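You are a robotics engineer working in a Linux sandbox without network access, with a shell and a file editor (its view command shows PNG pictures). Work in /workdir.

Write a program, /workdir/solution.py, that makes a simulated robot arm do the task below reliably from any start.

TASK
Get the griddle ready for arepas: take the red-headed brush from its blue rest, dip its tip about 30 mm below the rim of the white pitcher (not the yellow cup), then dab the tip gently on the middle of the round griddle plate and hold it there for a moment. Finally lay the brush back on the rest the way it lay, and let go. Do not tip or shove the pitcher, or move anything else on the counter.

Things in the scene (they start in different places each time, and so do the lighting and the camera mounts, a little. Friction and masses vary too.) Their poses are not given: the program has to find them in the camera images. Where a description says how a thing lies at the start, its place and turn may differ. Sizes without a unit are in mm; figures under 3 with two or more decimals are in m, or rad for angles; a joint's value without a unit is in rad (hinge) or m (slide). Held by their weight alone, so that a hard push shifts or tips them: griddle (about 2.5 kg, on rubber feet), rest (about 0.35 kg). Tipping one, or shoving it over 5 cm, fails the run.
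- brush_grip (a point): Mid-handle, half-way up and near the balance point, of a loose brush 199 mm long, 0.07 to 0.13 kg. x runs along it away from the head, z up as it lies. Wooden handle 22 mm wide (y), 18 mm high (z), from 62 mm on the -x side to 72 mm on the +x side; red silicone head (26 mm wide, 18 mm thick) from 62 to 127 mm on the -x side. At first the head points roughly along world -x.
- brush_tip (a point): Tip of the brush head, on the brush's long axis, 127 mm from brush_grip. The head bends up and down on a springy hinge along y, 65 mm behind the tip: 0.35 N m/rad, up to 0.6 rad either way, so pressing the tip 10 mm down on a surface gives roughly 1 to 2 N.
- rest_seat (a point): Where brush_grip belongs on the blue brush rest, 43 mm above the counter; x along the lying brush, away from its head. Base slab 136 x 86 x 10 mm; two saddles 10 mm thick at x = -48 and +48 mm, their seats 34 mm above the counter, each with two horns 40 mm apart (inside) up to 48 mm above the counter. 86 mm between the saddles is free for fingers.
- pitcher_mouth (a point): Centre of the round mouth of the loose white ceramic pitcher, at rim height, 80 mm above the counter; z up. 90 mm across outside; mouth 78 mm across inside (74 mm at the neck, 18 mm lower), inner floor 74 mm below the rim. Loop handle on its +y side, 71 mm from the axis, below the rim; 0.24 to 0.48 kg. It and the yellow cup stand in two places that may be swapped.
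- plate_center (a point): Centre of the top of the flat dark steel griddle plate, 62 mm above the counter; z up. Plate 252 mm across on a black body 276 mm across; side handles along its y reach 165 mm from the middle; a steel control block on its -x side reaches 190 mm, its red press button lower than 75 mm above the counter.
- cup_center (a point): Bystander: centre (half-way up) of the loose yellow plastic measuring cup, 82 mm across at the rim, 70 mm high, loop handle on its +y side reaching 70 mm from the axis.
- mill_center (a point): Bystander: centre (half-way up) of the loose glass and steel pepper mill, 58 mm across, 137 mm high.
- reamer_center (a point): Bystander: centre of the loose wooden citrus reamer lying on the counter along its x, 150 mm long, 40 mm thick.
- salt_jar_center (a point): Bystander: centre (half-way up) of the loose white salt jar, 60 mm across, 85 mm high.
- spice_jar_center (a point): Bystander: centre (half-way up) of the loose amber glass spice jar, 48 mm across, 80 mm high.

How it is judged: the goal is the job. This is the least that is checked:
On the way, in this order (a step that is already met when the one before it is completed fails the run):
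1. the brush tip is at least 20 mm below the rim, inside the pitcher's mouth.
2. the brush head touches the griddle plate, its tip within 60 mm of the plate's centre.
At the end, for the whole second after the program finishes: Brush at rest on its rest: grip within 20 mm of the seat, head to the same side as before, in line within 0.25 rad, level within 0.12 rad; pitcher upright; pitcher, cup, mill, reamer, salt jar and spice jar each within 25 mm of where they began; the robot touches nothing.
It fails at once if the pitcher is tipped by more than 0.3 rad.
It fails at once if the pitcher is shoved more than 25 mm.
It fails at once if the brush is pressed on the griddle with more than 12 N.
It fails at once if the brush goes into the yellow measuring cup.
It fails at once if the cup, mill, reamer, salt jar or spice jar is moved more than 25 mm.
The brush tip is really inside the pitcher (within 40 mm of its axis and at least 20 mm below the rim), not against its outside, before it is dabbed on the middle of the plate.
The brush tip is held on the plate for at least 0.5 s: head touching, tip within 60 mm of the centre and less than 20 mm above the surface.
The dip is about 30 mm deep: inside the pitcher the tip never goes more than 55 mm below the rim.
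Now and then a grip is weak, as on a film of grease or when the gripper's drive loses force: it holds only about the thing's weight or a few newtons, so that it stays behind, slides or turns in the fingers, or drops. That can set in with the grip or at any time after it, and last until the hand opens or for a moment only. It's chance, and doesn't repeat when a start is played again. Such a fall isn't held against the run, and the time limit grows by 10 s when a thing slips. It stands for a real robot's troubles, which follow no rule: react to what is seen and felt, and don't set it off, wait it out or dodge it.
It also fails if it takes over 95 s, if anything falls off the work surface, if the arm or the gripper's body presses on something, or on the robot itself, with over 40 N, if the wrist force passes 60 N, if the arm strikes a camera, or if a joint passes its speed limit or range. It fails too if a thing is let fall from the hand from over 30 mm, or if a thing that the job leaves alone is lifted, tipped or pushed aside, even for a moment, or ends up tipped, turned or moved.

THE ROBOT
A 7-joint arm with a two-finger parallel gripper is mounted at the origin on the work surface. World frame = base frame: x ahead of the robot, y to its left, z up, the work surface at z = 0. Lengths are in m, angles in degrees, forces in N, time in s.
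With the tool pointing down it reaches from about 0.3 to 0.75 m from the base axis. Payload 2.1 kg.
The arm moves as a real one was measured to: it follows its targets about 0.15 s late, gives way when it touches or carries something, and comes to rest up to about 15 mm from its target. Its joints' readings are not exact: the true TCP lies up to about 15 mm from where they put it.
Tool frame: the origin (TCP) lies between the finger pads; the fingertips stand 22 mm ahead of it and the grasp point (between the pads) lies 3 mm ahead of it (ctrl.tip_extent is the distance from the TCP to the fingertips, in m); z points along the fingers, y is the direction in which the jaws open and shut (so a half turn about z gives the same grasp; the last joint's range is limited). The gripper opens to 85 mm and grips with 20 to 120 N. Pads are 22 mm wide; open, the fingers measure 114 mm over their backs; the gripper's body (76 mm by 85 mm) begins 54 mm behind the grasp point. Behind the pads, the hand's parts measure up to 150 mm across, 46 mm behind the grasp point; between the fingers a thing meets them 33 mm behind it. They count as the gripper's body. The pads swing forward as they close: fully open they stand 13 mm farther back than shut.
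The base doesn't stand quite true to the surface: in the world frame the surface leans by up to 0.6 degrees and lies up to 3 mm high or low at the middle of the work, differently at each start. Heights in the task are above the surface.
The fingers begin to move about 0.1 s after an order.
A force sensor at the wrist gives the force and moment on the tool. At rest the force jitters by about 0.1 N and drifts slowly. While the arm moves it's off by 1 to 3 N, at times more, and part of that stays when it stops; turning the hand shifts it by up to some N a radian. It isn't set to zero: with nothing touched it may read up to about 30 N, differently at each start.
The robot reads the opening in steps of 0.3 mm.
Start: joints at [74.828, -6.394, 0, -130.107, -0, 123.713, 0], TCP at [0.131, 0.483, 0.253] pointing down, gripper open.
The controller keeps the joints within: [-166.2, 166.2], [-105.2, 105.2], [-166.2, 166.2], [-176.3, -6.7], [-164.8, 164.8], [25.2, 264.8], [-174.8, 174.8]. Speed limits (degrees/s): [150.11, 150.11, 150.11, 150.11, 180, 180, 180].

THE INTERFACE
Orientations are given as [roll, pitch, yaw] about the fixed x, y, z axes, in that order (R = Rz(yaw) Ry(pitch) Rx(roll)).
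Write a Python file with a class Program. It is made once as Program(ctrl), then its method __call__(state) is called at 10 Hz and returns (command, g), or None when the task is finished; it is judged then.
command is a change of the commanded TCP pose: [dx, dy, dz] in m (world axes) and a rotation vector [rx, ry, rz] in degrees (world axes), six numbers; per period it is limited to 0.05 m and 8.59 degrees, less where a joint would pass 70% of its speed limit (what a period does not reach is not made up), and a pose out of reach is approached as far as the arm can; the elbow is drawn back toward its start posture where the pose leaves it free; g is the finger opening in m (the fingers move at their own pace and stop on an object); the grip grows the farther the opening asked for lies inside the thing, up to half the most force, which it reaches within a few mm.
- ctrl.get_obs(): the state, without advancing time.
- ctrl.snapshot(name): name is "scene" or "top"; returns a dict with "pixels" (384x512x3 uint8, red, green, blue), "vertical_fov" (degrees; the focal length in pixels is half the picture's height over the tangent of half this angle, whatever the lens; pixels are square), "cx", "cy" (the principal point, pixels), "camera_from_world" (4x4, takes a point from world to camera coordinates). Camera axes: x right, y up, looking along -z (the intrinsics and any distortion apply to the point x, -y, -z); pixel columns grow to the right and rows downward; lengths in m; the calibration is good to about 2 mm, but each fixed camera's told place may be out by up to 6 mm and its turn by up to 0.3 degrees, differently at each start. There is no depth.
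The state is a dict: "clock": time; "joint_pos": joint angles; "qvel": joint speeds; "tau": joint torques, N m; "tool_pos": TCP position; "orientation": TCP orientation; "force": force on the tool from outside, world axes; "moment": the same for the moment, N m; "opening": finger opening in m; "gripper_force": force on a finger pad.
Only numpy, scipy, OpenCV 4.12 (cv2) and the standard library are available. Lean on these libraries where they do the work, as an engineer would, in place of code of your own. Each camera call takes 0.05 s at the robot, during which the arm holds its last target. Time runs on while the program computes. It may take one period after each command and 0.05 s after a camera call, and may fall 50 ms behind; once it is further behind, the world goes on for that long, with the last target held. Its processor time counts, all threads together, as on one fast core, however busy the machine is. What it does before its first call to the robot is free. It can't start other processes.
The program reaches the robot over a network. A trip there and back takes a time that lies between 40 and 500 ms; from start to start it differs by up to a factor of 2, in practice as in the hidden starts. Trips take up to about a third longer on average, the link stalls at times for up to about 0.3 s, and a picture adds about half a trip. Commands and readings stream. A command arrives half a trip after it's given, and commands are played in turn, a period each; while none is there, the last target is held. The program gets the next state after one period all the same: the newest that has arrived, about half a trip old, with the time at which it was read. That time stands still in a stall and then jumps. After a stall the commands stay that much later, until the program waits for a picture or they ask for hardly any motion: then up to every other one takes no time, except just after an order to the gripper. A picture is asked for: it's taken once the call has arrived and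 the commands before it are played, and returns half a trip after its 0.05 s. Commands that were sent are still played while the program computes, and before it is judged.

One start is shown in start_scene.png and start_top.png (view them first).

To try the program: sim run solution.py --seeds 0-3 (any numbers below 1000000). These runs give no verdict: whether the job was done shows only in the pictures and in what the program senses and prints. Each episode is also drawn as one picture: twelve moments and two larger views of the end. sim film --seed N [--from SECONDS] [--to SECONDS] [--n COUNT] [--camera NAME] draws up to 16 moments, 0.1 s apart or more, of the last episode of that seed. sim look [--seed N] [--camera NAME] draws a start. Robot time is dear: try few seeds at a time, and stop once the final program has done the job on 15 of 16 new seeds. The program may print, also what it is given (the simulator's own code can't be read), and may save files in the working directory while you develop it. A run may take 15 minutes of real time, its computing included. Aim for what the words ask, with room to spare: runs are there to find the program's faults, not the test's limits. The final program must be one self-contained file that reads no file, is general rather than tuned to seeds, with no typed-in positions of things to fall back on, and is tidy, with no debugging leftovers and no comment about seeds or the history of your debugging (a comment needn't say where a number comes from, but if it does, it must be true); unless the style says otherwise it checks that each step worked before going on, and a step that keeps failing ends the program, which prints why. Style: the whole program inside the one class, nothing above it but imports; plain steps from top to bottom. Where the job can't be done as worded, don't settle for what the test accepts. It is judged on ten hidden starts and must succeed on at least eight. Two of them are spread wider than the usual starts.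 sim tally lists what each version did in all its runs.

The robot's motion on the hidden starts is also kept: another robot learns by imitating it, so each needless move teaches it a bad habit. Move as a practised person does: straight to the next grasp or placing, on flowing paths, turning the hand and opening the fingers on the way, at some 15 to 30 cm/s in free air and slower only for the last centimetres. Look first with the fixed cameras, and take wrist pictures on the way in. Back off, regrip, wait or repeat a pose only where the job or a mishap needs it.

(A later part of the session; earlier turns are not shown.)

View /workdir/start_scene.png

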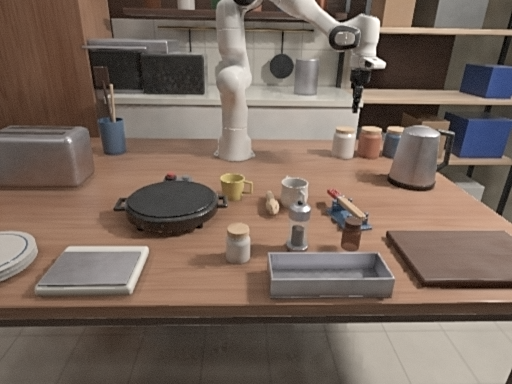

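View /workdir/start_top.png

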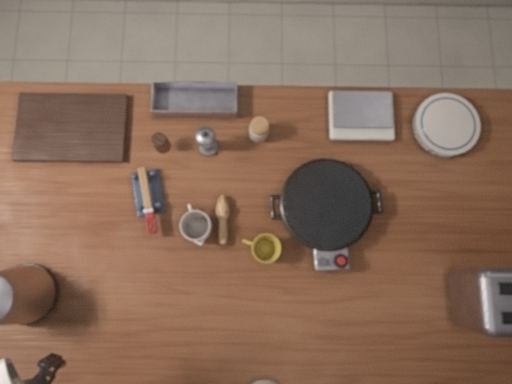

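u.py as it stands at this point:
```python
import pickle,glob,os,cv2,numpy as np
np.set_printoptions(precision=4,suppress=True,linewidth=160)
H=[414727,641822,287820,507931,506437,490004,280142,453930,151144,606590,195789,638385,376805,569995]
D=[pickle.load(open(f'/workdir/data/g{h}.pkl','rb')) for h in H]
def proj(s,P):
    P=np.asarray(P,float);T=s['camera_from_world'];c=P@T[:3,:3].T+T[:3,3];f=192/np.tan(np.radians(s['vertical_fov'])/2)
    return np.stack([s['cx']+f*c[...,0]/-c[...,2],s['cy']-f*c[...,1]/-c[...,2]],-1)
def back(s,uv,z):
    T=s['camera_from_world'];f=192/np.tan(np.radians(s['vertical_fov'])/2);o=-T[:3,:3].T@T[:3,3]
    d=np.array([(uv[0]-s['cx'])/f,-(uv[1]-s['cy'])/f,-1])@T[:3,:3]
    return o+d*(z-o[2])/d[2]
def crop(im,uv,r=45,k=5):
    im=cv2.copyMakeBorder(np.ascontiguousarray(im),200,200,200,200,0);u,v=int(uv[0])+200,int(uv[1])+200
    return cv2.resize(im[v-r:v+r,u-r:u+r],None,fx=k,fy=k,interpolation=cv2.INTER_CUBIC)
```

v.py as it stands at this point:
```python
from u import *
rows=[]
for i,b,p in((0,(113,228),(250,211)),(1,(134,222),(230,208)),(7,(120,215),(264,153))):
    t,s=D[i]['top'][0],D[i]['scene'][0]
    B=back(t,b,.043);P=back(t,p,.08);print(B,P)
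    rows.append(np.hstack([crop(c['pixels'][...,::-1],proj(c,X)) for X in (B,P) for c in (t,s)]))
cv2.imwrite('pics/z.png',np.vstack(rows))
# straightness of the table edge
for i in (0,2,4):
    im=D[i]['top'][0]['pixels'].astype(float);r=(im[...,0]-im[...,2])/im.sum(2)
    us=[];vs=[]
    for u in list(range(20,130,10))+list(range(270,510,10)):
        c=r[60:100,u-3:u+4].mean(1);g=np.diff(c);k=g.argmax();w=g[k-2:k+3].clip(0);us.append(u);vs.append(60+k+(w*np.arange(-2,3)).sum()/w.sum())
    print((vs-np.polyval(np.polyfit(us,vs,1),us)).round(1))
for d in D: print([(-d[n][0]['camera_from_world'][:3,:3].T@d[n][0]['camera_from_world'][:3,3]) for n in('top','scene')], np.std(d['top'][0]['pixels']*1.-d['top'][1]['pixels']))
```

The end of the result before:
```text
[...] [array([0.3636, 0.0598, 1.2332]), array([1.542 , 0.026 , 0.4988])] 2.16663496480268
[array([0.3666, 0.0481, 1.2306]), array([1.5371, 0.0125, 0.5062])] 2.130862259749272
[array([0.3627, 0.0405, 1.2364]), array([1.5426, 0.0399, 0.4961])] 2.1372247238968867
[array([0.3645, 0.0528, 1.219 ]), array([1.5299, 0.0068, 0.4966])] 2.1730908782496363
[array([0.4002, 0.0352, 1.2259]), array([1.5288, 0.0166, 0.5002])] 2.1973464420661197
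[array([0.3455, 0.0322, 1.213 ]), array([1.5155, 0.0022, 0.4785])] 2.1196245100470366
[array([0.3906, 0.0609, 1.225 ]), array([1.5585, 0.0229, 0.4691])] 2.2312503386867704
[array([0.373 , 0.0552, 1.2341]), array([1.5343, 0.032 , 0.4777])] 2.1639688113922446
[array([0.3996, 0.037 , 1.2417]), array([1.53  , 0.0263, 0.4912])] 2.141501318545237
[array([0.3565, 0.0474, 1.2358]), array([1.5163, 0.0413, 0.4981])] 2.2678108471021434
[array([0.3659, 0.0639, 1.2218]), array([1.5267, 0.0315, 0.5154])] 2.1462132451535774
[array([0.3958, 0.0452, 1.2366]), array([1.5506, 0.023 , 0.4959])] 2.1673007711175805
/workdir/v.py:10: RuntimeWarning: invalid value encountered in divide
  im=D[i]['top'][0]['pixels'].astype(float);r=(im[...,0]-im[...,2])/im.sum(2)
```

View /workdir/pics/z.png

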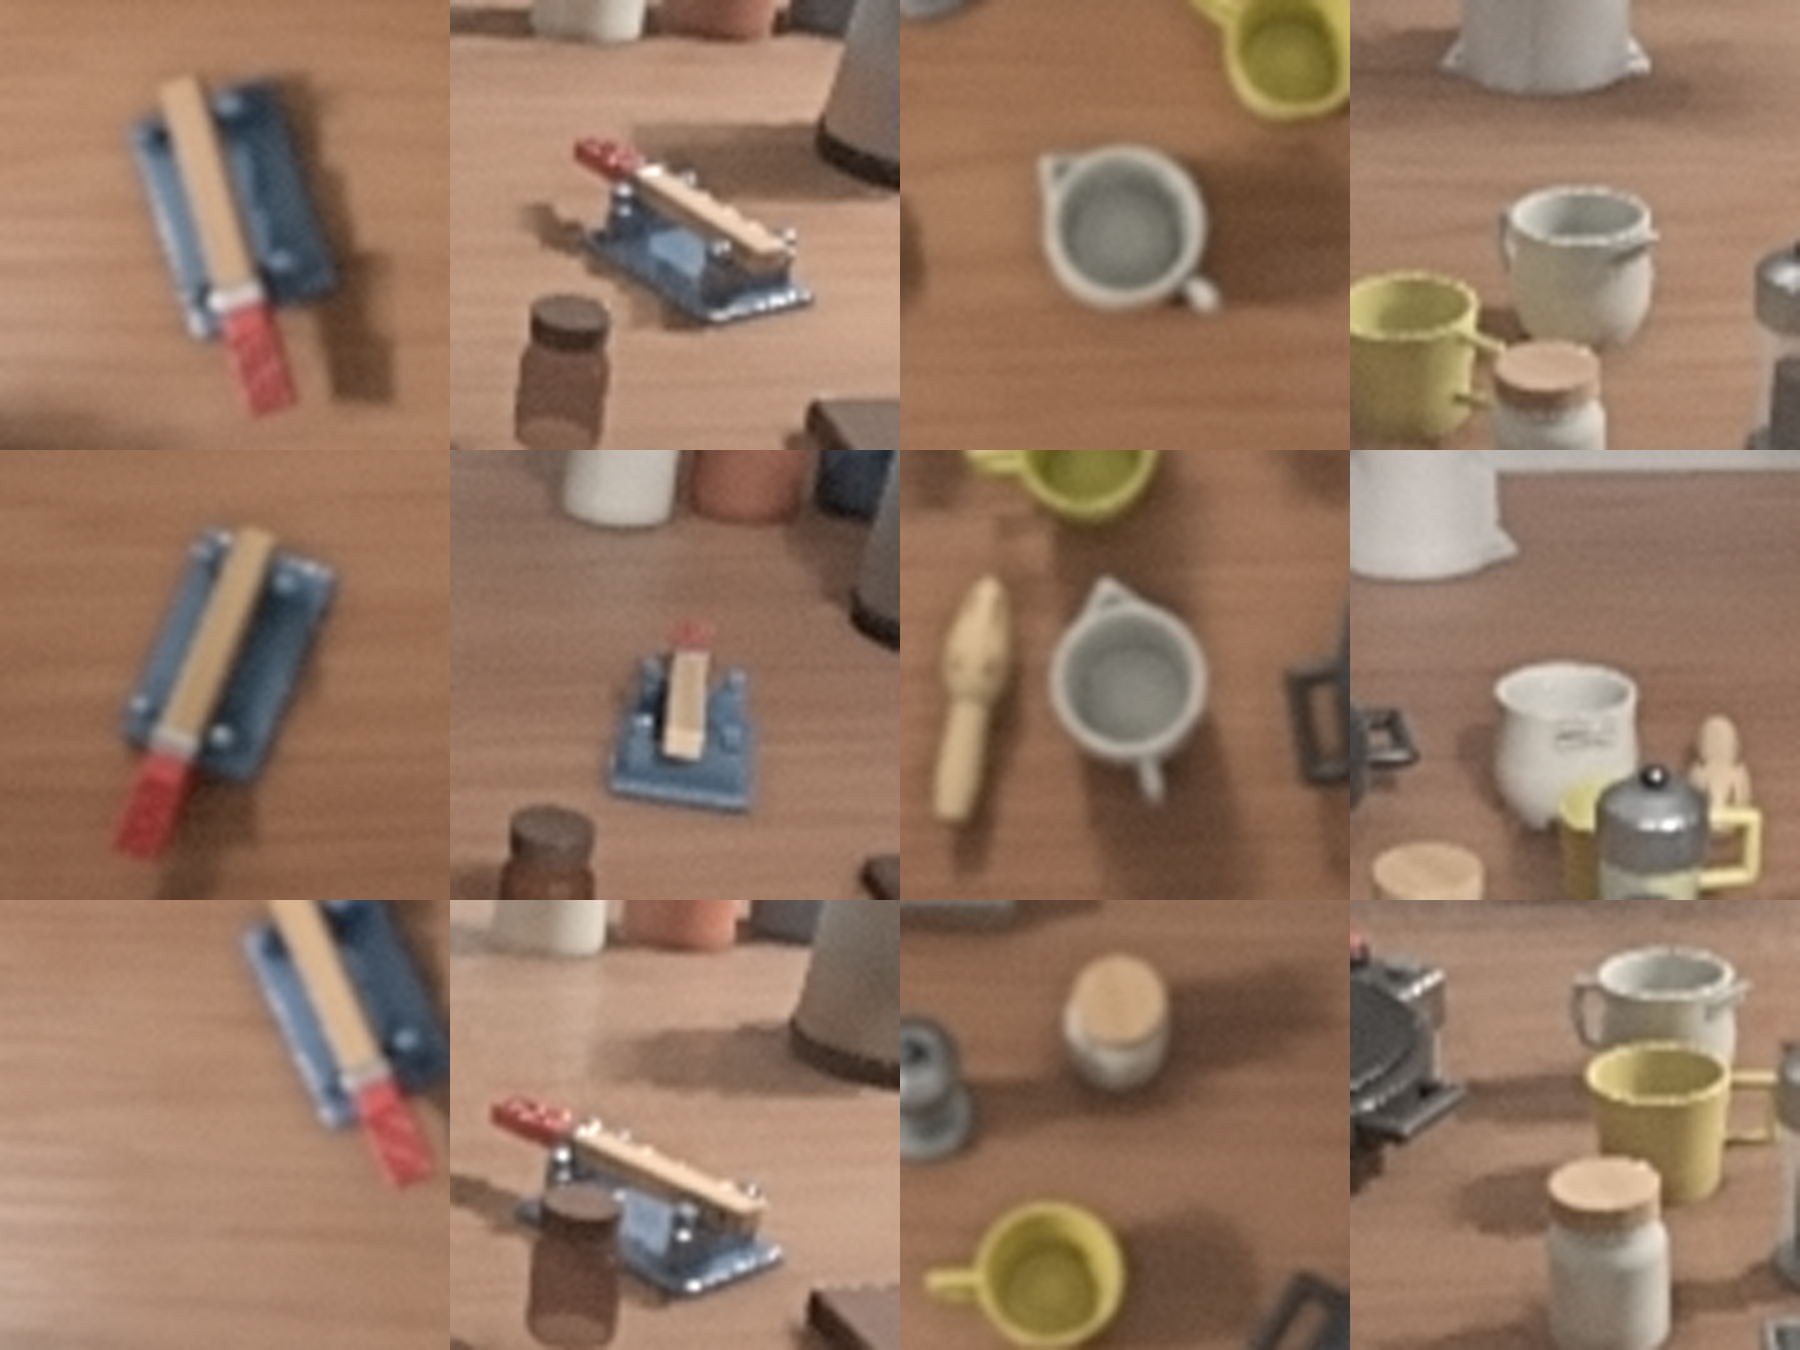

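```bash
cd /workdir; cat > kin.py <<'E'
import numpy as np
from scipy.spatial.transform import Rotation as Ro
np.set_printoptions(precision=3,suppress=True,linewidth=160)
DH=[(0,.333,0),(0,0,-90),(0,.316,90),(.0825,0,90),(-.0825,.384,-90),(0,0,90),(.088,0,90)]
L=0.107;YAW=0
def fk(q,all=False):
    T=np.eye(4);Ts=[]
    for (a,d,al),t in zip(DH,q):
        ca,sa=np.cos(np.radians(al)),np.sin(np.radians(al));c,s=np.cos(t),np.sin(t)
        T=T@np.array([[c,-s,0,a],[s*ca,c*ca,-sa,-d*sa],[s*sa,c*sa,ca,d*ca],[0,0,0,1]]);Ts.append(T)
    T=T@E
    return (T,Ts) if all else T
E=np.eye(4)
q0=np.radians([74.8281,-6.0831,0,-130.0675,0,123.7213,0])
W=np.eye(4);W[:3,:3]=Ro.from_euler('xyz',[180,.263,74.8287],degrees=True).as_matrix();W[:3,3]=[0.13082098, 0.48246334, 0.2509267]
E=np.linalg.inv(fk(q0))@W
def ik(p,R,q):
    q=q.copy()
    for i in range(300):
        T,Ts=fk(q,1)
        J=np.array([np.r_[np.cross(t[:3,2],T[:3,3]-t[:3,3]),t[:3,2]] for t in Ts]).T
        e=np.r_[p-T[:3,3],Ro.from_matrix(R@T[:3,:3].T).as_rotvec()]
        Jp=J.T@np.linalg.inv(J@J.T+1e-4*np.eye(6))
        dq=Jp@e+(np.eye(7)-Jp@J)@(q0-q)*.05
        q+=dq*min(1,.1/np.abs(dq).max())
    return q,np.linalg.norm(e[:3]),fk(q,1)[1]
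if __name__=='__main__':
    print(E)
    for x in(.38,.45,.55,.65,.75):
      for tilt in (45,55,65):
        for az in (0,-35,35):
            R=(Ro.from_euler('z',az,degrees=True)*Ro.from_euler('y',-tilt,degrees=True)*Ro.from_euler('x',180,degrees=True)).as_matrix()
            p=np.array([x,0.05,.05])+R[:,0]*.127
            q,e,Ts=ik(p,R,q0);print(x,tilt,az,np.degrees(q).round(),round(e,3),Ts[4][:3,3])
E
python3 kin.py
cat > v.py <<'E'
from u import *
def rect(s,z,x0=.2,x1=.95,y0=-.65,y1=.65,k=.002):
    X,Y=np.meshgrid(np.arange(x0,x1,k),np.arange(y0,y1,k));uv=proj(s,np.dstack([X,Y,X*0+z])).astype('f4')
    return cv2.remap(s['pixels'],uv,None,cv2.INTER_LINEAR)
rows=[]
for i in (1,6,7):
  for n in ('top','scene'):
    im=D[i][n][0]['pixels'].astype('f4')+8;r,g,b=[np.log(im[...,k]) for k in range(3)]
    rows.append(np.hstack([(r-g)*200+30,(r-2*g+b)*250+60,(r-b)*130+100,(g-b)*300+60])[80:290])
cv2.imwrite('pics/z.png',np.vstack(rows).clip(0,255).astype('u1'))
E
python3 v.py
```

View /workdir/pics/z.png

```text
[[ 1.     0.     0.     0.   ]
 [-0.     1.     0.    -0.   ]
 [-0.    -0.     1.     0.258]
 [ 0.     0.     0.     1.   ]]
0.38 45 0 [ -97.  -26.  101. -168.  -21.  222.   38.] 0.0 [ 0.238 -0.004  0.273]
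0.38 45 -35 [  45.  -10.  -39. -157. -104.  147.  134.] 0.0 [0.303 0.027 0.366]
0.38 45 35 [  96.  -29.  -98. -169.   -5.  208.  -42.] 0.0 [0.232 0.018 0.276]
0.38 55 0 [ -97.  -41.  106. -172.  -14.  241.   47.] 0.0 [ 0.207 -0.014  0.253]
0.38 55 -35 [  48.  -13.  -35. -162. -109.  133.  143.] 0.0 [0.269 0.063 0.36 ]
0.38 55 35 [  14.   17.  -27. -166.  -50.  242.    5.] 0.0 [ 0.229 -0.065  0.23 ]
0.38 65 0 [ -94.  -61.  113. -175.   -1.  256.   62.] 0.0 [ 0.182 -0.027  0.237]
0.38 65 -35 [  50.  -12.  -27. -166. -109.  121.  152.] 0.0 [0.235 0.101 0.345]
0.38 65 35 [   7.   27.  -23. -167.  -49.  260.   -2.] 0.0 [ 0.2   -0.072  0.195]
0.45 45 0 [-109.  -32.  108. -155.  -32.  219.   50.] 0.0 [ 0.317 -0.017  0.282]
0.45 45 -35 [  38.    3.  -34. -145. -101.  155.  133.] 0.0 [0.371 0.026 0.365]
0.45 45 35 [ 109.  -32. -108. -157.   -1.  202.  -45.] 0.0 [0.302 0.023 0.279]
0.45 55 0 [-105.  -44.  108. -160.  -19.  236.   51.] 0.0 [ 0.279 -0.018  0.257]
0.45 55 -35 [  43.   -1.  -32. -150. -109.  141.  144.] 0.0 [0.34  0.064 0.361]
0.45 55 35 [ 102.  -43. -108. -162.   -9.  212.  -51.] 0.0 [0.271 0.008 0.257]
0.45 65 0 [-102.  -59.  112. -164.   -6.  250.   59.] 0.0 [ 0.25  -0.025  0.233]
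0.45 65 -35 [  47.   -1.  -29. -155. -112.  128.  152.] 0.0 [0.306 0.101 0.345]
0.45 65 35 [   6.   28.  -21. -155.  -49.  253.    6.] 0.0 [ 0.277 -0.082  0.195]
0.55 45 0 [ -35.   24.   35. -121. -131.  170.  121.] 0.0 [ 0.489 -0.026  0.354]
0.55 45 -35 [  41.   20.  -41. -128.  -86.  165.  123.] 0.0 [0.459 0.023 0.356]
0.55 45 35 [ 125.  -36. -121. -139.   -2.  194.  -44.] 0.0 [0.402 0.021 0.278]
0.55 55 0 [-116.  -49.  113. -141.  -27.  228.   59.] 0.0 [ 0.385 -0.026  0.265]
0.55 55 -35 [  34.   14.  -27. -132. -104.  150.  140.] 0.0 [0.435 0.061 0.357]
0.55 55 35 [ 114.  -47. -115. -144.   -7.  204.  -51.] 0.0 [0.371 0.008 0.257]
0.55 65 0 [-111.  -60.  112. -147.  -12.  242.   61.] 0.0 [ 0.351 -0.027  0.235]
0.55 65 -35 [  38.   13.  -25. -137. -112.  137.  150.] 0.0 [0.403 0.099 0.343]
0.55 65 35 [ 107.  -58. -114. -148.  -18.  211.  -55.] 0.0 [ 0.343 -0.007  0.229]
0.65 45 0 [  14.   33.  -10. -119.   -0.  196.    8.] 0.0 [0.495 0.038 0.261]
0.65 45 -35 [  58.   50.  -55. -116.   22.  177.   38.] 0.0 [0.503 0.086 0.274]
0.65 45 35 [  27.   31.  -22. -108.   95.  153. -107.] 0.0 [0.541 0.076 0.341]
0.65 55 0 [ -41.   37.   45. -111. -141.  160.  120.] 0.0 [ 0.537 -0.026  0.339]
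0.65 55 -35 [  39.   31.  -37. -113.  -89.  161.  130.] 0.0 [0.524 0.056 0.348]
0.65 55 35 [ 127.  -51. -122. -124.  -10.  195.  -47.] 0.0 [0.471 0.003 0.253]
0.65 65 0 [ -25.   25.   29. -118. -165.  153.  156.] 0.0 [0.504 0.015 0.347]
0.65 65 -35 [  33.   26.  -24. -118. -107.  144.  144.] 0.0 [0.497 0.094 0.339]
0.65 65 35 [ 118.  -63. -116. -129.  -17.  202.  -53.] 0.0 [ 0.443 -0.009  0.227]
0.75 45 0 [ 10.  46.  -7. -94.   8. 184.  -1.] 0.0 [0.595 0.052 0.26 ]
0.75 45 -35 [ 42.  57. -48. -91.  11. 167.  47.] 0.0 [0.602 0.075 0.28 ]
0.75 45 35 [-24.  50.  36. -92.  13. 172. -55.] 0.0 [0.603 0.035 0.287]
0.75 55 0 [  13.   45.  -11. -102.   -1.  201.    9.] 0.0 [0.561 0.036 0.231]
0.75 55 -35 [ 54.  65. -59. -99.  19. 175.  49.] 0.0 [0.571 0.094 0.255]
0.75 55 35 [  19.   41.  -19.  -92.  103.  147. -112.] 0.0 [0.605 0.048 0.33 ]
0.75 65 0 [ -39.   50.   48.  -97. -153.  155.  122.] 0.0 [ 0.589 -0.024  0.317]
0.75 65 -35 [  63.   76.  -67. -104.   29.  180.   52.] 0.0 [0.544 0.11  0.225]
0.75 65 35 [ 129.  -69. -119. -106.  -22.  191.  -48.] 0.0 [ 0.544 -0.014  0.221]
```

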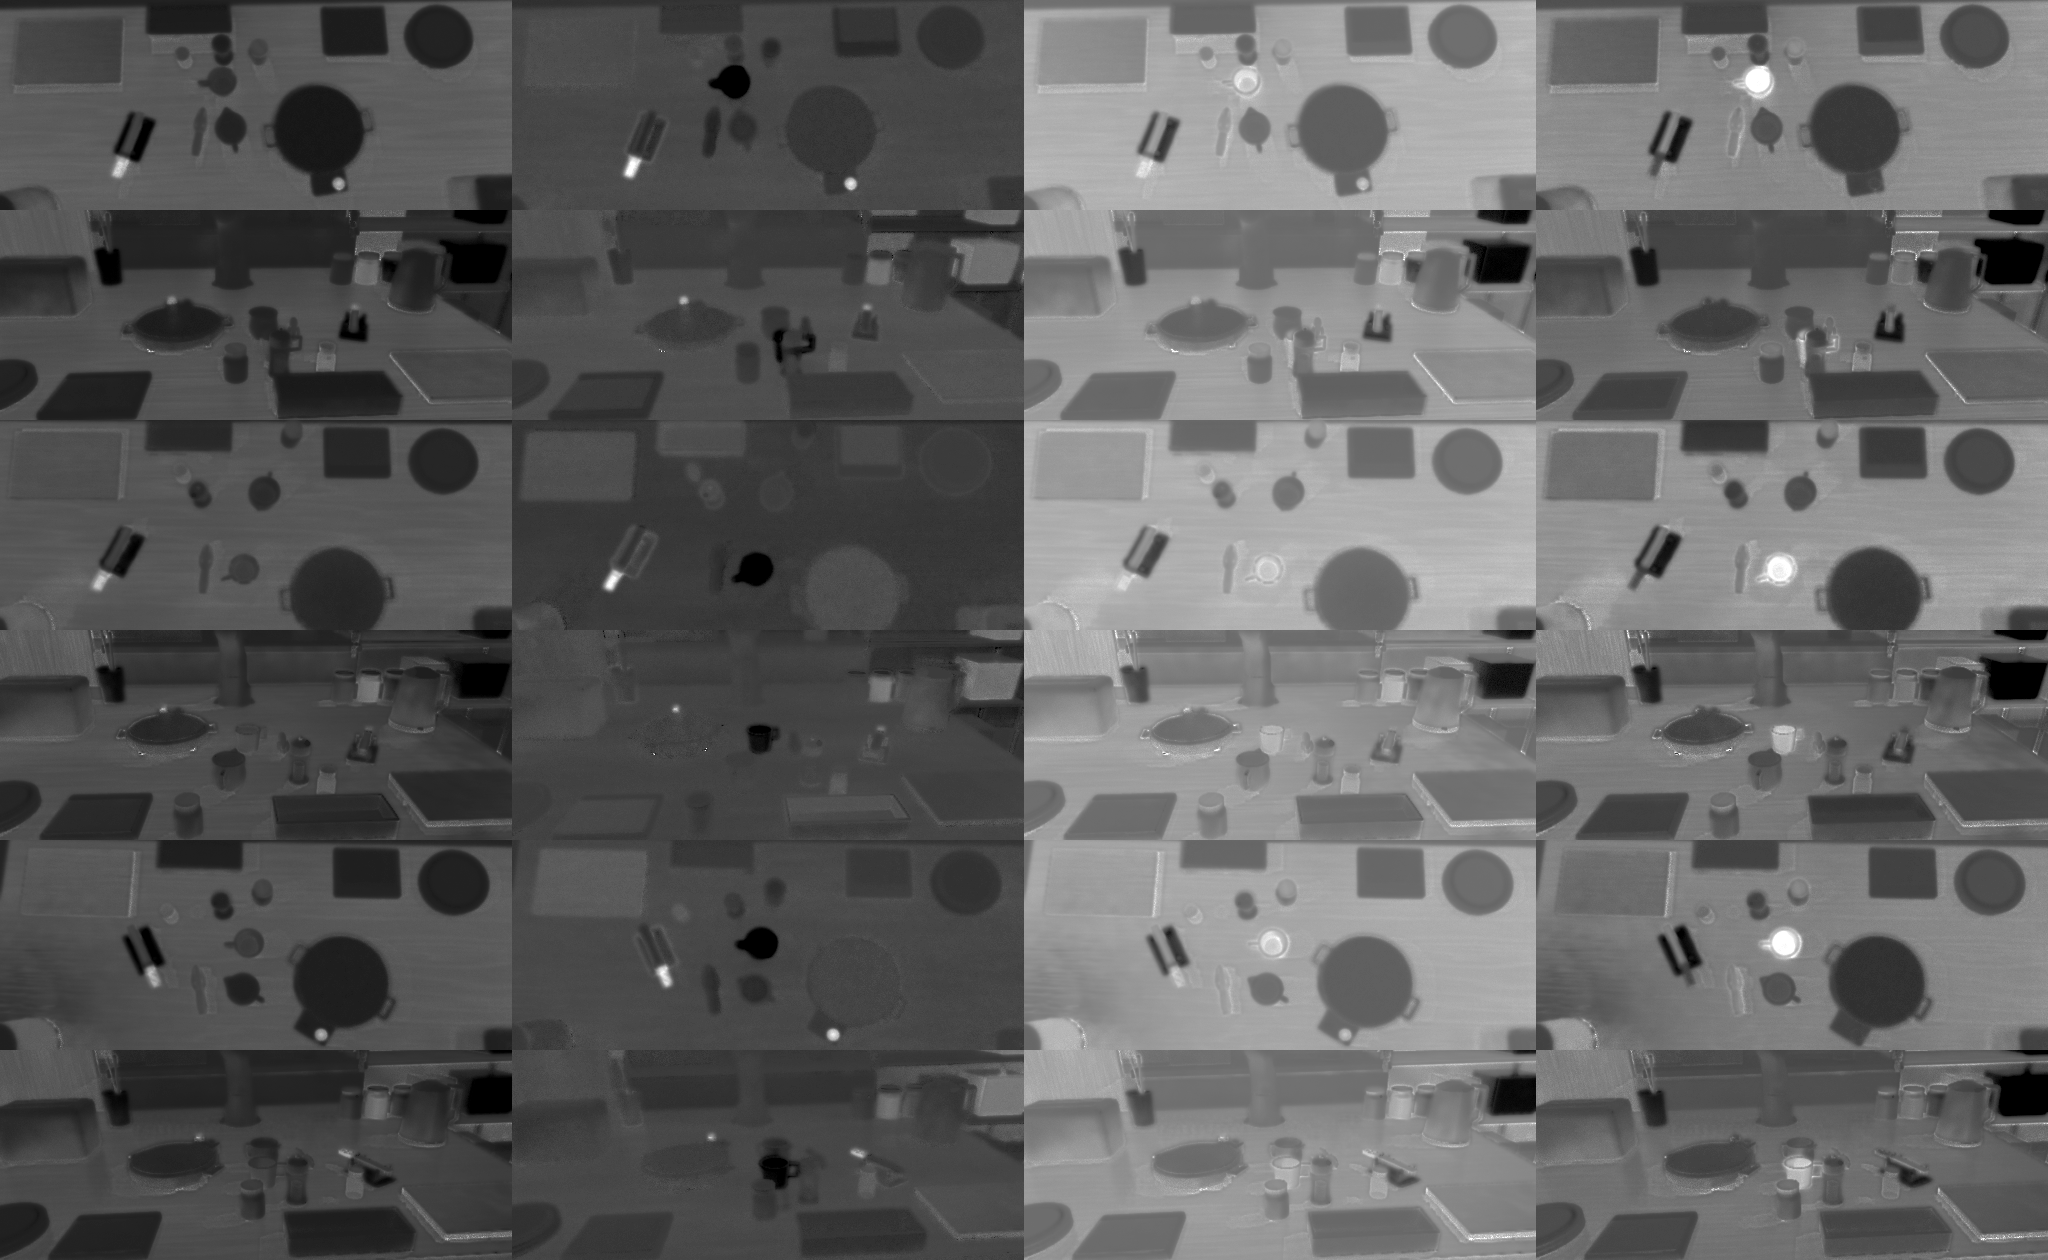

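```bash
cd /workdir; cat > base.py <<'E'
import cv2
import numpy as np
from scipy import ndimage, optimize
from scipy.spatial.transform import Rotation, Slerp

class Program:
    AREA = (0.2, 0.9, -0.65, 0.65)
    CELL = 0.002
    def picture(self, name):
        shot = self.ctrl.snapshot(name)
        pose = np.asarray(shot["camera_from_world"])
        rgb = shot["pixels"].astype(np.float32)
        return dict(name=name, rgb=rgb, R=pose[:3,:3]*[[1],[-1],[-1]], eye=-pose[:3,:3].T@pose[:3,3],
            f=rgb.shape[0]/2/np.tan(np.radians(shot["vertical_fov"])/2), c=np.array([shot["cx"],shot["cy"]]))
    def project(self, view, points):
        p=(points-view["eye"])@view["R"].T
        return view["c"]+view["f"]*p[...,:2]/p[...,2:]
    def sample(self, view, image, points):
        uv=self.project(view,points)
        return ndimage.map_coordinates(image,[uv[...,1],uv[...,0]],order=1,mode="nearest")
    def plan(self, view, image, z):
        x0,x1,y0,y1=self.AREA
        x,y=np.meshgrid(np.arange(x0,x1,self.CELL),np.arange(y0,y1,self.CELL))
        grid=np.dstack([x,y,np.full_like(x,z)])
        return cv2.remap(image,self.project(view,grid).astype(np.float32),None,cv2.INTER_LINEAR,borderMode=cv2.BORDER_REPLICATE),grid
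    def logs(self, view):
        return cv2.split(np.log(view["rgb"]+8))
    def find_plate(self, top):
        red,grid=self.plan(top,top["rgb"][...,0],0.055)
        depth=cv2.distanceTransform((red<0.7*np.median(red)).astype(np.uint8),cv2.DIST_L2,cv2.DIST_MASK_PRECISE)*self.CELL
        print('plate',depth.max(), red.flat[depth.argmax()]/np.median(red))
        return np.r_[grid[depth>depth.max()-0.003].mean(0)[:2],0.062]
    def find_pitcher(self, top, plate):
        r,g,b=self.logs(top)
        warm,grid=self.plan(top,r-b,0.08)
        neutral=self.sample(top,cv2.blur(r-b,(21,21)),plate[None])[0]
        wood=np.median(warm)
        grey=np.clip(1.4*(wood-warm)/(wood-neutral),0,1)
        light,_=self.plan(top,b,0.08)
        light=np.clip(light-np.median(light),0,0.7)
        radius=np.hypot(*np.mgrid[-33:34,-33:34])*self.CELL
        ring=lambda a,b:((radius>=a)&(radius<b))/((radius>=a)&(radius<b)).sum()
        disc=cv2.filter2D(grey,-1,ring(0,.043)-ring(.054,.066))
        rim=cv2.filter2D(light,-1,ring(.038,.046)-.5*ring(.028,.034)-.5*ring(.050,.056))
        score=np.where(disc>.5,rim,0)
        at=np.unravel_index(score.argmax(),score.shape)
        print('pitcher',disc[at],rim[at],score[np.linalg.norm(grid-grid[at],axis=2)>.05].max())
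        return grid[score>.9*score[at]].mean(0)
    def find_rest(self, top):
        r,g,b=self.logs(top)
        warm,grid=self.plan(top,r-b,0.01)
        neutral=self.sample(top,cv2.blur(r-b,(21,21)),self.plate[None])[0]
        blue=(warm<neutral-0.15).astype(np.uint8)
        blue=cv2.morphologyEx(blue,cv2.MORPH_OPEN,np.ones((3,3)))
        blue=cv2.morphologyEx(blue,cv2.MORPH_CLOSE,cv2.getStructuringElement(cv2.MORPH_ELLIPSE,(25,25)))
        n,lab,st,_=cv2.connectedComponentsWithStats(blue)
        k=1+st[1:,4].argmax()
        c,sz,ang=cv2.minAreaRect(grid[lab==k][:,:2].astype(np.float32))
        if sz[0]<sz[1]: ang-=90
        print('rest',np.round(c,4),np.round(sz,3),ang,sorted(st[1:,4])[::-1][:3])
        return np.r_[c,.043],np.radians(ang)
    def find_brush(self, top, seat, yaw):
        r,g,b=self.logs(top)
        red=r-2*g+b; red-=np.median(red)
        def outline(x0,x1,w,e):
            xs=np.linspace(x0+.006,x1-.006,14); ys=np.linspace(-w+.004,w-.004,5)
            return np.array([(x,s*(w+e),0.004) for x in xs for s in(-1,1)]+[(x,y,0.004) for y in ys for x in (x0-e,x1+e)])
        hi,ho=outline(-.127,-.062,.013,-.003),outline(-.127,-.062,.013,.003)
        wi,wo=outline(-.05,.072,.011,-.003),outline(-.05,.072,.011,.003)
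        def cost(p):
            R=Rotation.from_euler('z',yaw+p[2]*10).as_matrix();o=seat+[p[0],p[1],0]
            f=lambda im,P:self.sample(top,im,P@R.T+o).mean()
            return f(red,ho)-f(red,hi)+f(r,wo)-f(r,wi)
        res=optimize.minimize(cost,np.zeros(3),method='Nelder-Mead',options=dict(initial_simplex=np.r_[np.zeros((1,3)),np.eye(3)*.004],xatol=1e-4))
        print('brush',res.x.round(4),res.fun)
        return seat+[res.x[0],res.x[1],0],yaw+res.x[2]*10
E
cat > v.py <<'E'
from u import *
from base import Program
class C:
    def __init__(s,d):s.d=d
    def snapshot(s,n):return s.d[n][0]
for i,d in enumerate(D):
    p=Program();p.ctrl=C(d);t=p.picture('top')
    p.plate=p.find_plate(t);pi=p.find_pitcher(t,p.plate);s,y=p.find_rest(t);b=p.find_brush(t,s,y)
    print('==',i,p.plate,pi,b)
E
python3 v.py
cat > k2.py <<'E'
from kin import *
from scipy.spatial.transform import Slerp
def Rr(az,t):return Ro.from_euler('z',az,degrees=True)*Ro.from_euler('y',-t,degrees=True)*Ro.from_euler('x',180,degrees=True)
def go(q,p,R):
    T=fk(q);S=Slerp([0,1],Ro.concatenate([Ro.from_matrix(T[:3,:3]),R]));m=0
    for s in np.linspace(0,1,8)[1:]:
        q2,e,Ts=ik(T[:3,3]*(1-s)+p*s,S(s).as_matrix(),q);m=max(m,np.abs(q2-q).max());q=q2
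    return q,f'{np.degrees(q).round()} {e:.3f} {np.degrees(m):.0f}'
qg,s=go(q0,np.array([.53,.35,.045]),Rr(0,0));print(s)
for rel in (-40,-55,-70):
  for x in (.38,.5,.62,.74):
    R=Rr(rel+np.degrees(np.arctan2(.05,x)),62);q,s=go(qg,np.array([x,.05,.05])+R.as_matrix()[:,0]*.127,R)
    R=Rr(rel-30,40);q,s2=go(q,np.array([.55,-.33,.06])+R.as_matrix()[:,0]*.127,R);print(rel,x,s,s2)
E
python3 k2.py
```

```text
plate 0.13630848 0.46073788
pitcher 0.92688155 0.402907 0.081455454
rest [0.502  0.4329] [0.121 0.076] 21.501432418823242 [np.int32(1813)]
brush [ 0.0008  0.0019 -0.0024] -0.5206451416015625
== 0 [ 0.5733 -0.383   0.062 ] [0.5297 0.0323 0.08  ] (array([0.5028, 0.4348, 0.043 ]), np.float64(0.35115894850513557))
plate 0.13102673 0.5270567
pitcher 0.88649565 0.33550704 0.076952
rest [0.5197 0.3941] [0.073 0.123] -21.571304321289062 [np.int32(1210)]
brush [ 0.0017 -0.0024  0.0054] -0.5862917900085449
== 1 [ 0.5228 -0.1599  0.062 ] [0.5326 0.102  0.08  ] (array([0.5214, 0.3916, 0.043 ]), np.float64(-0.322670750094188))
plate 0.13507037 0.35909992
pitcher 0.93589133 0.4085734 0.07038773
rest [0.6258 0.2764] [0.12  0.072] 26.56505012512207 [np.int32(1822)]
brush [ 0.0007 -0.0007  0.0007] -0.5378360748291016
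== 2 [ 0.5642 -0.2861  0.062 ] [0.5277 0.0557 0.08  ] (array([0.6265, 0.2757, 0.043 ]), np.float64(0.4710100186720128))
plate 0.13524793 0.44144708
pitcher 0.922675 0.36590007 0.07434129
rest [0.6574 0.2396] [0.075 0.12 ] -12.99456787109375 [np.int32(1561)]
brush [ 0.0018  0.003  -0.001 ] -0.6351418495178223
== 3 [ 0.5436 -0.3343  0.062 ] [0.417 0.047 0.08 ] (array([0.6591, 0.2426, 0.043 ]), np.float64(-0.23693521114567623))
plate 0.13416408 0.49527207
pitcher 0.9254111 0.35654622 0.041885164
rest [0.5454 0.2782] [0.119 0.074] 26.56505012512207 [np.int32(1852)]
brush [ 0.0043 -0.0001  0.0031] -0.6100254058837891
== 4 [ 0.5668 -0.1907  0.062 ] [0.4256 0.0432 0.08  ] (array([0.5497, 0.2781, 0.043 ]), np.float64(0.49437130310001687))
plate 0.131727 0.5512074
pitcher 0.90047866 0.3591804 0.09688902
rest [0.5521 0.4013] [0.034 0.126] -6.3402099609375 [np.int32(1027)]
brush [0.0039 0.024  0.0025] -0.629119873046875
== 5 [ 0.5389 -0.3049  0.062 ] [0.567 0.006 0.08 ] (array([0.5561, 0.4253, 0.043 ]), np.float64(-0.08527050764607655))
plate 0.13708393 0.49045938
pitcher 0.9373247 0.3298901 0.07488193
rest [0.5219 0.3898] [0.032 0.12 ] -26.075359344482422 [np.int32(873)]
brush [-0.0197  0.0383  0.0018] -0.428438663482666
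== 6 [ 0.4152 -0.2284  0.062 ] [ 0.7006 -0.01    0.08  ] (array([0.5022, 0.4281, 0.043 ]), np.float64(-0.43694456499643763))
plate 0.13388054 0.5038911
pitcher 0.9265712 0.3914435 0.08414169
rest [0.5873 0.3773] [0.123 0.076] 27.645963668823242 [np.int32(1952)]
brush [0.0001 0.0018 0.0016] -0.5750231742858887
== 7 [ 0.5038 -0.2193  0.062 ] [0.47  0.072 0.08 ] (array([0.5874, 0.379 , 0.043 ]), np.float64(0.4984728009664876))
plate 0.13453625 0.48386398
pitcher 0.9066705 0.3756775 0.08529131
rest [0.5069 0.3425] [0.076 0.124] -13.448616027832031 [np.int32(1879)]
brush [-0.0004  0.0027  0.0035] -0.5905351638793945
== 8 [ 0.4714 -0.2472  0.062 ] [0.5923 0.0497 0.08  ] (array([0.5065, 0.3451, 0.043 ]), np.float64(-0.20013621893814326))
plate 0.13416408 0.4324294
pitcher 0.91659015 0.33837575 0.11106396
rest [0.516  0.3602] [0.028 0.118] -11.070205688476562 [np.int32(780)]
brush [-0.0086  0.0259  0.001 ] -0.494382381439209
== 9 [ 0.5079 -0.3572  0.062 ] [0.6303 0.1583 0.08  ] (array([0.5074, 0.3861, 0.043 ]), np.float64(-0.18284776481482679))
plate 0.13146864 0.5017657
pitcher 0.90937686 0.312467 0.053501192
rest [0.5843 0.3317] [0.061 0.066] -19.29003143310547 [np.int32(574)]
brush [-0.0129 -0.0024 -0.0027] -0.5191159248352051
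== 10 [ 0.5315 -0.2654  0.062 ] [0.5283 0.1723 0.08  ] (array([0.5713, 0.3292, 0.043 ]), np.float64(-0.3639778695833715))
plate 0.13652839 0.45732528
pitcher 0.91521096 0.38178033 0.09714984
rest [0.5237 0.3344] [0.123 0.074] 9.659893035888672 [np.int32(1419)]
brush [0.0004 0.0045 0.0054] -0.5840659141540527
== 11 [ 0.4405 -0.3182  0.062 ] [ 0.496 -0.025  0.08 ] (array([0.524 , 0.3389, 0.043 ]), np.float64(0.22248485748181301))
plate 0.132 0.48345846
pitcher 0.90747094 0.3793145 0.06740061
rest [0.5656 0.3666] [0.075 0.122] -1.3019485473632812 [np.int32(1999)]
brush [-0.0036 -0.0011  0.0025] -0.5770459175109863
== 12 [ 0.5188 -0.1287  0.062 ] [0.393 0.202 0.08 ] (array([0.562 , 0.3655, 0.043 ]), np.float64(0.0021454901269286897))
plate 0.13243866 0.51850593
pitcher 0.9248814 0.34591287 0.10013686
rest [0.473 0.351] [0.026 0.118] 0.0 [np.int32(753)]
brush [-0.0042 -0.0138  0.0031] -0.04208087921142578
== 13 [ 0.5053 -0.2264  0.062 ] [0.525 0.108 0.08 ] (array([0.4688, 0.3372, 0.043 ]), np.float64(0.031217292386927966))
[  50.   35.  -17. -108.   15.  140.   24.] 0.000 9
-40 0.38 [  78.   27.  -36. -163.   70.  229.   12.] 0.000 36 [  19.   45.  -53. -115.   21.  172.   34.] 0.000 13
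-40 0.5 [  87.   50.  -57. -147.   61.  204.   20.] 0.000 19 [  19.   45.  -53. -115.   21.  172.   34.] 0.000 11
-40 0.62 [  78.   64.  -64. -129.   43.  190.   37.] 0.000 14 [  19.   45.  -53. -115.   21.  172.   34.] 0.000 10
-40 0.74 [  63.   73.  -66. -104.   26.  179.   52.] 0.000 11 [  19.   45.  -53. -115.   21.  172.   34.] 0.000 9
-55 0.38 [ 127.   71.  -72. -167.   47.  171.   60.] 0.000 27 [  25.   50.  -60. -114.   17.  162.   53.] 0.000 16
-55 0.5 [ 103.   72.  -73. -147.   38.  173.   59.] 0.000 20 [  25.   50.  -60. -114.   17.  162.   53.] 0.000 13
-55 0.62 [  84.   74.  -73. -126.   26.  168.   66.] 0.000 14 [  25.   50.  -60. -114.   17.  162.   53.] 0.000 11
-55 0.74 [ 64.  74. -70. -99.   8. 160.  77.] 0.000 11 [  25.   50.  -60. -114.   17.  162.   53.] 0.000 10
-70 0.38 [ 128.   75.  -77. -161.   32.  151.   77.] 0.000 28 [  27.   53.  -64. -111.   12.  150.   70.] 0.000 16
-70 0.5 [ 103.   74.  -77. -142.   22.  154.   79.] 0.000 19 [  27.   53.  -64. -111.   12.  150.   70.] 0.000 14
-70 0.62 [  82.   72.  -74. -119.    8.  150.   87.] 0.000 14 [  27.   53.  -64. -111.   12.  150.   70.] 0.000 12
-70 0.74 [ 58.  68. -63. -89. -10. 139.  96.] 0.000 12 [  27.   53.  -64. -111.   12.  150.   70.] 0.000 9
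```

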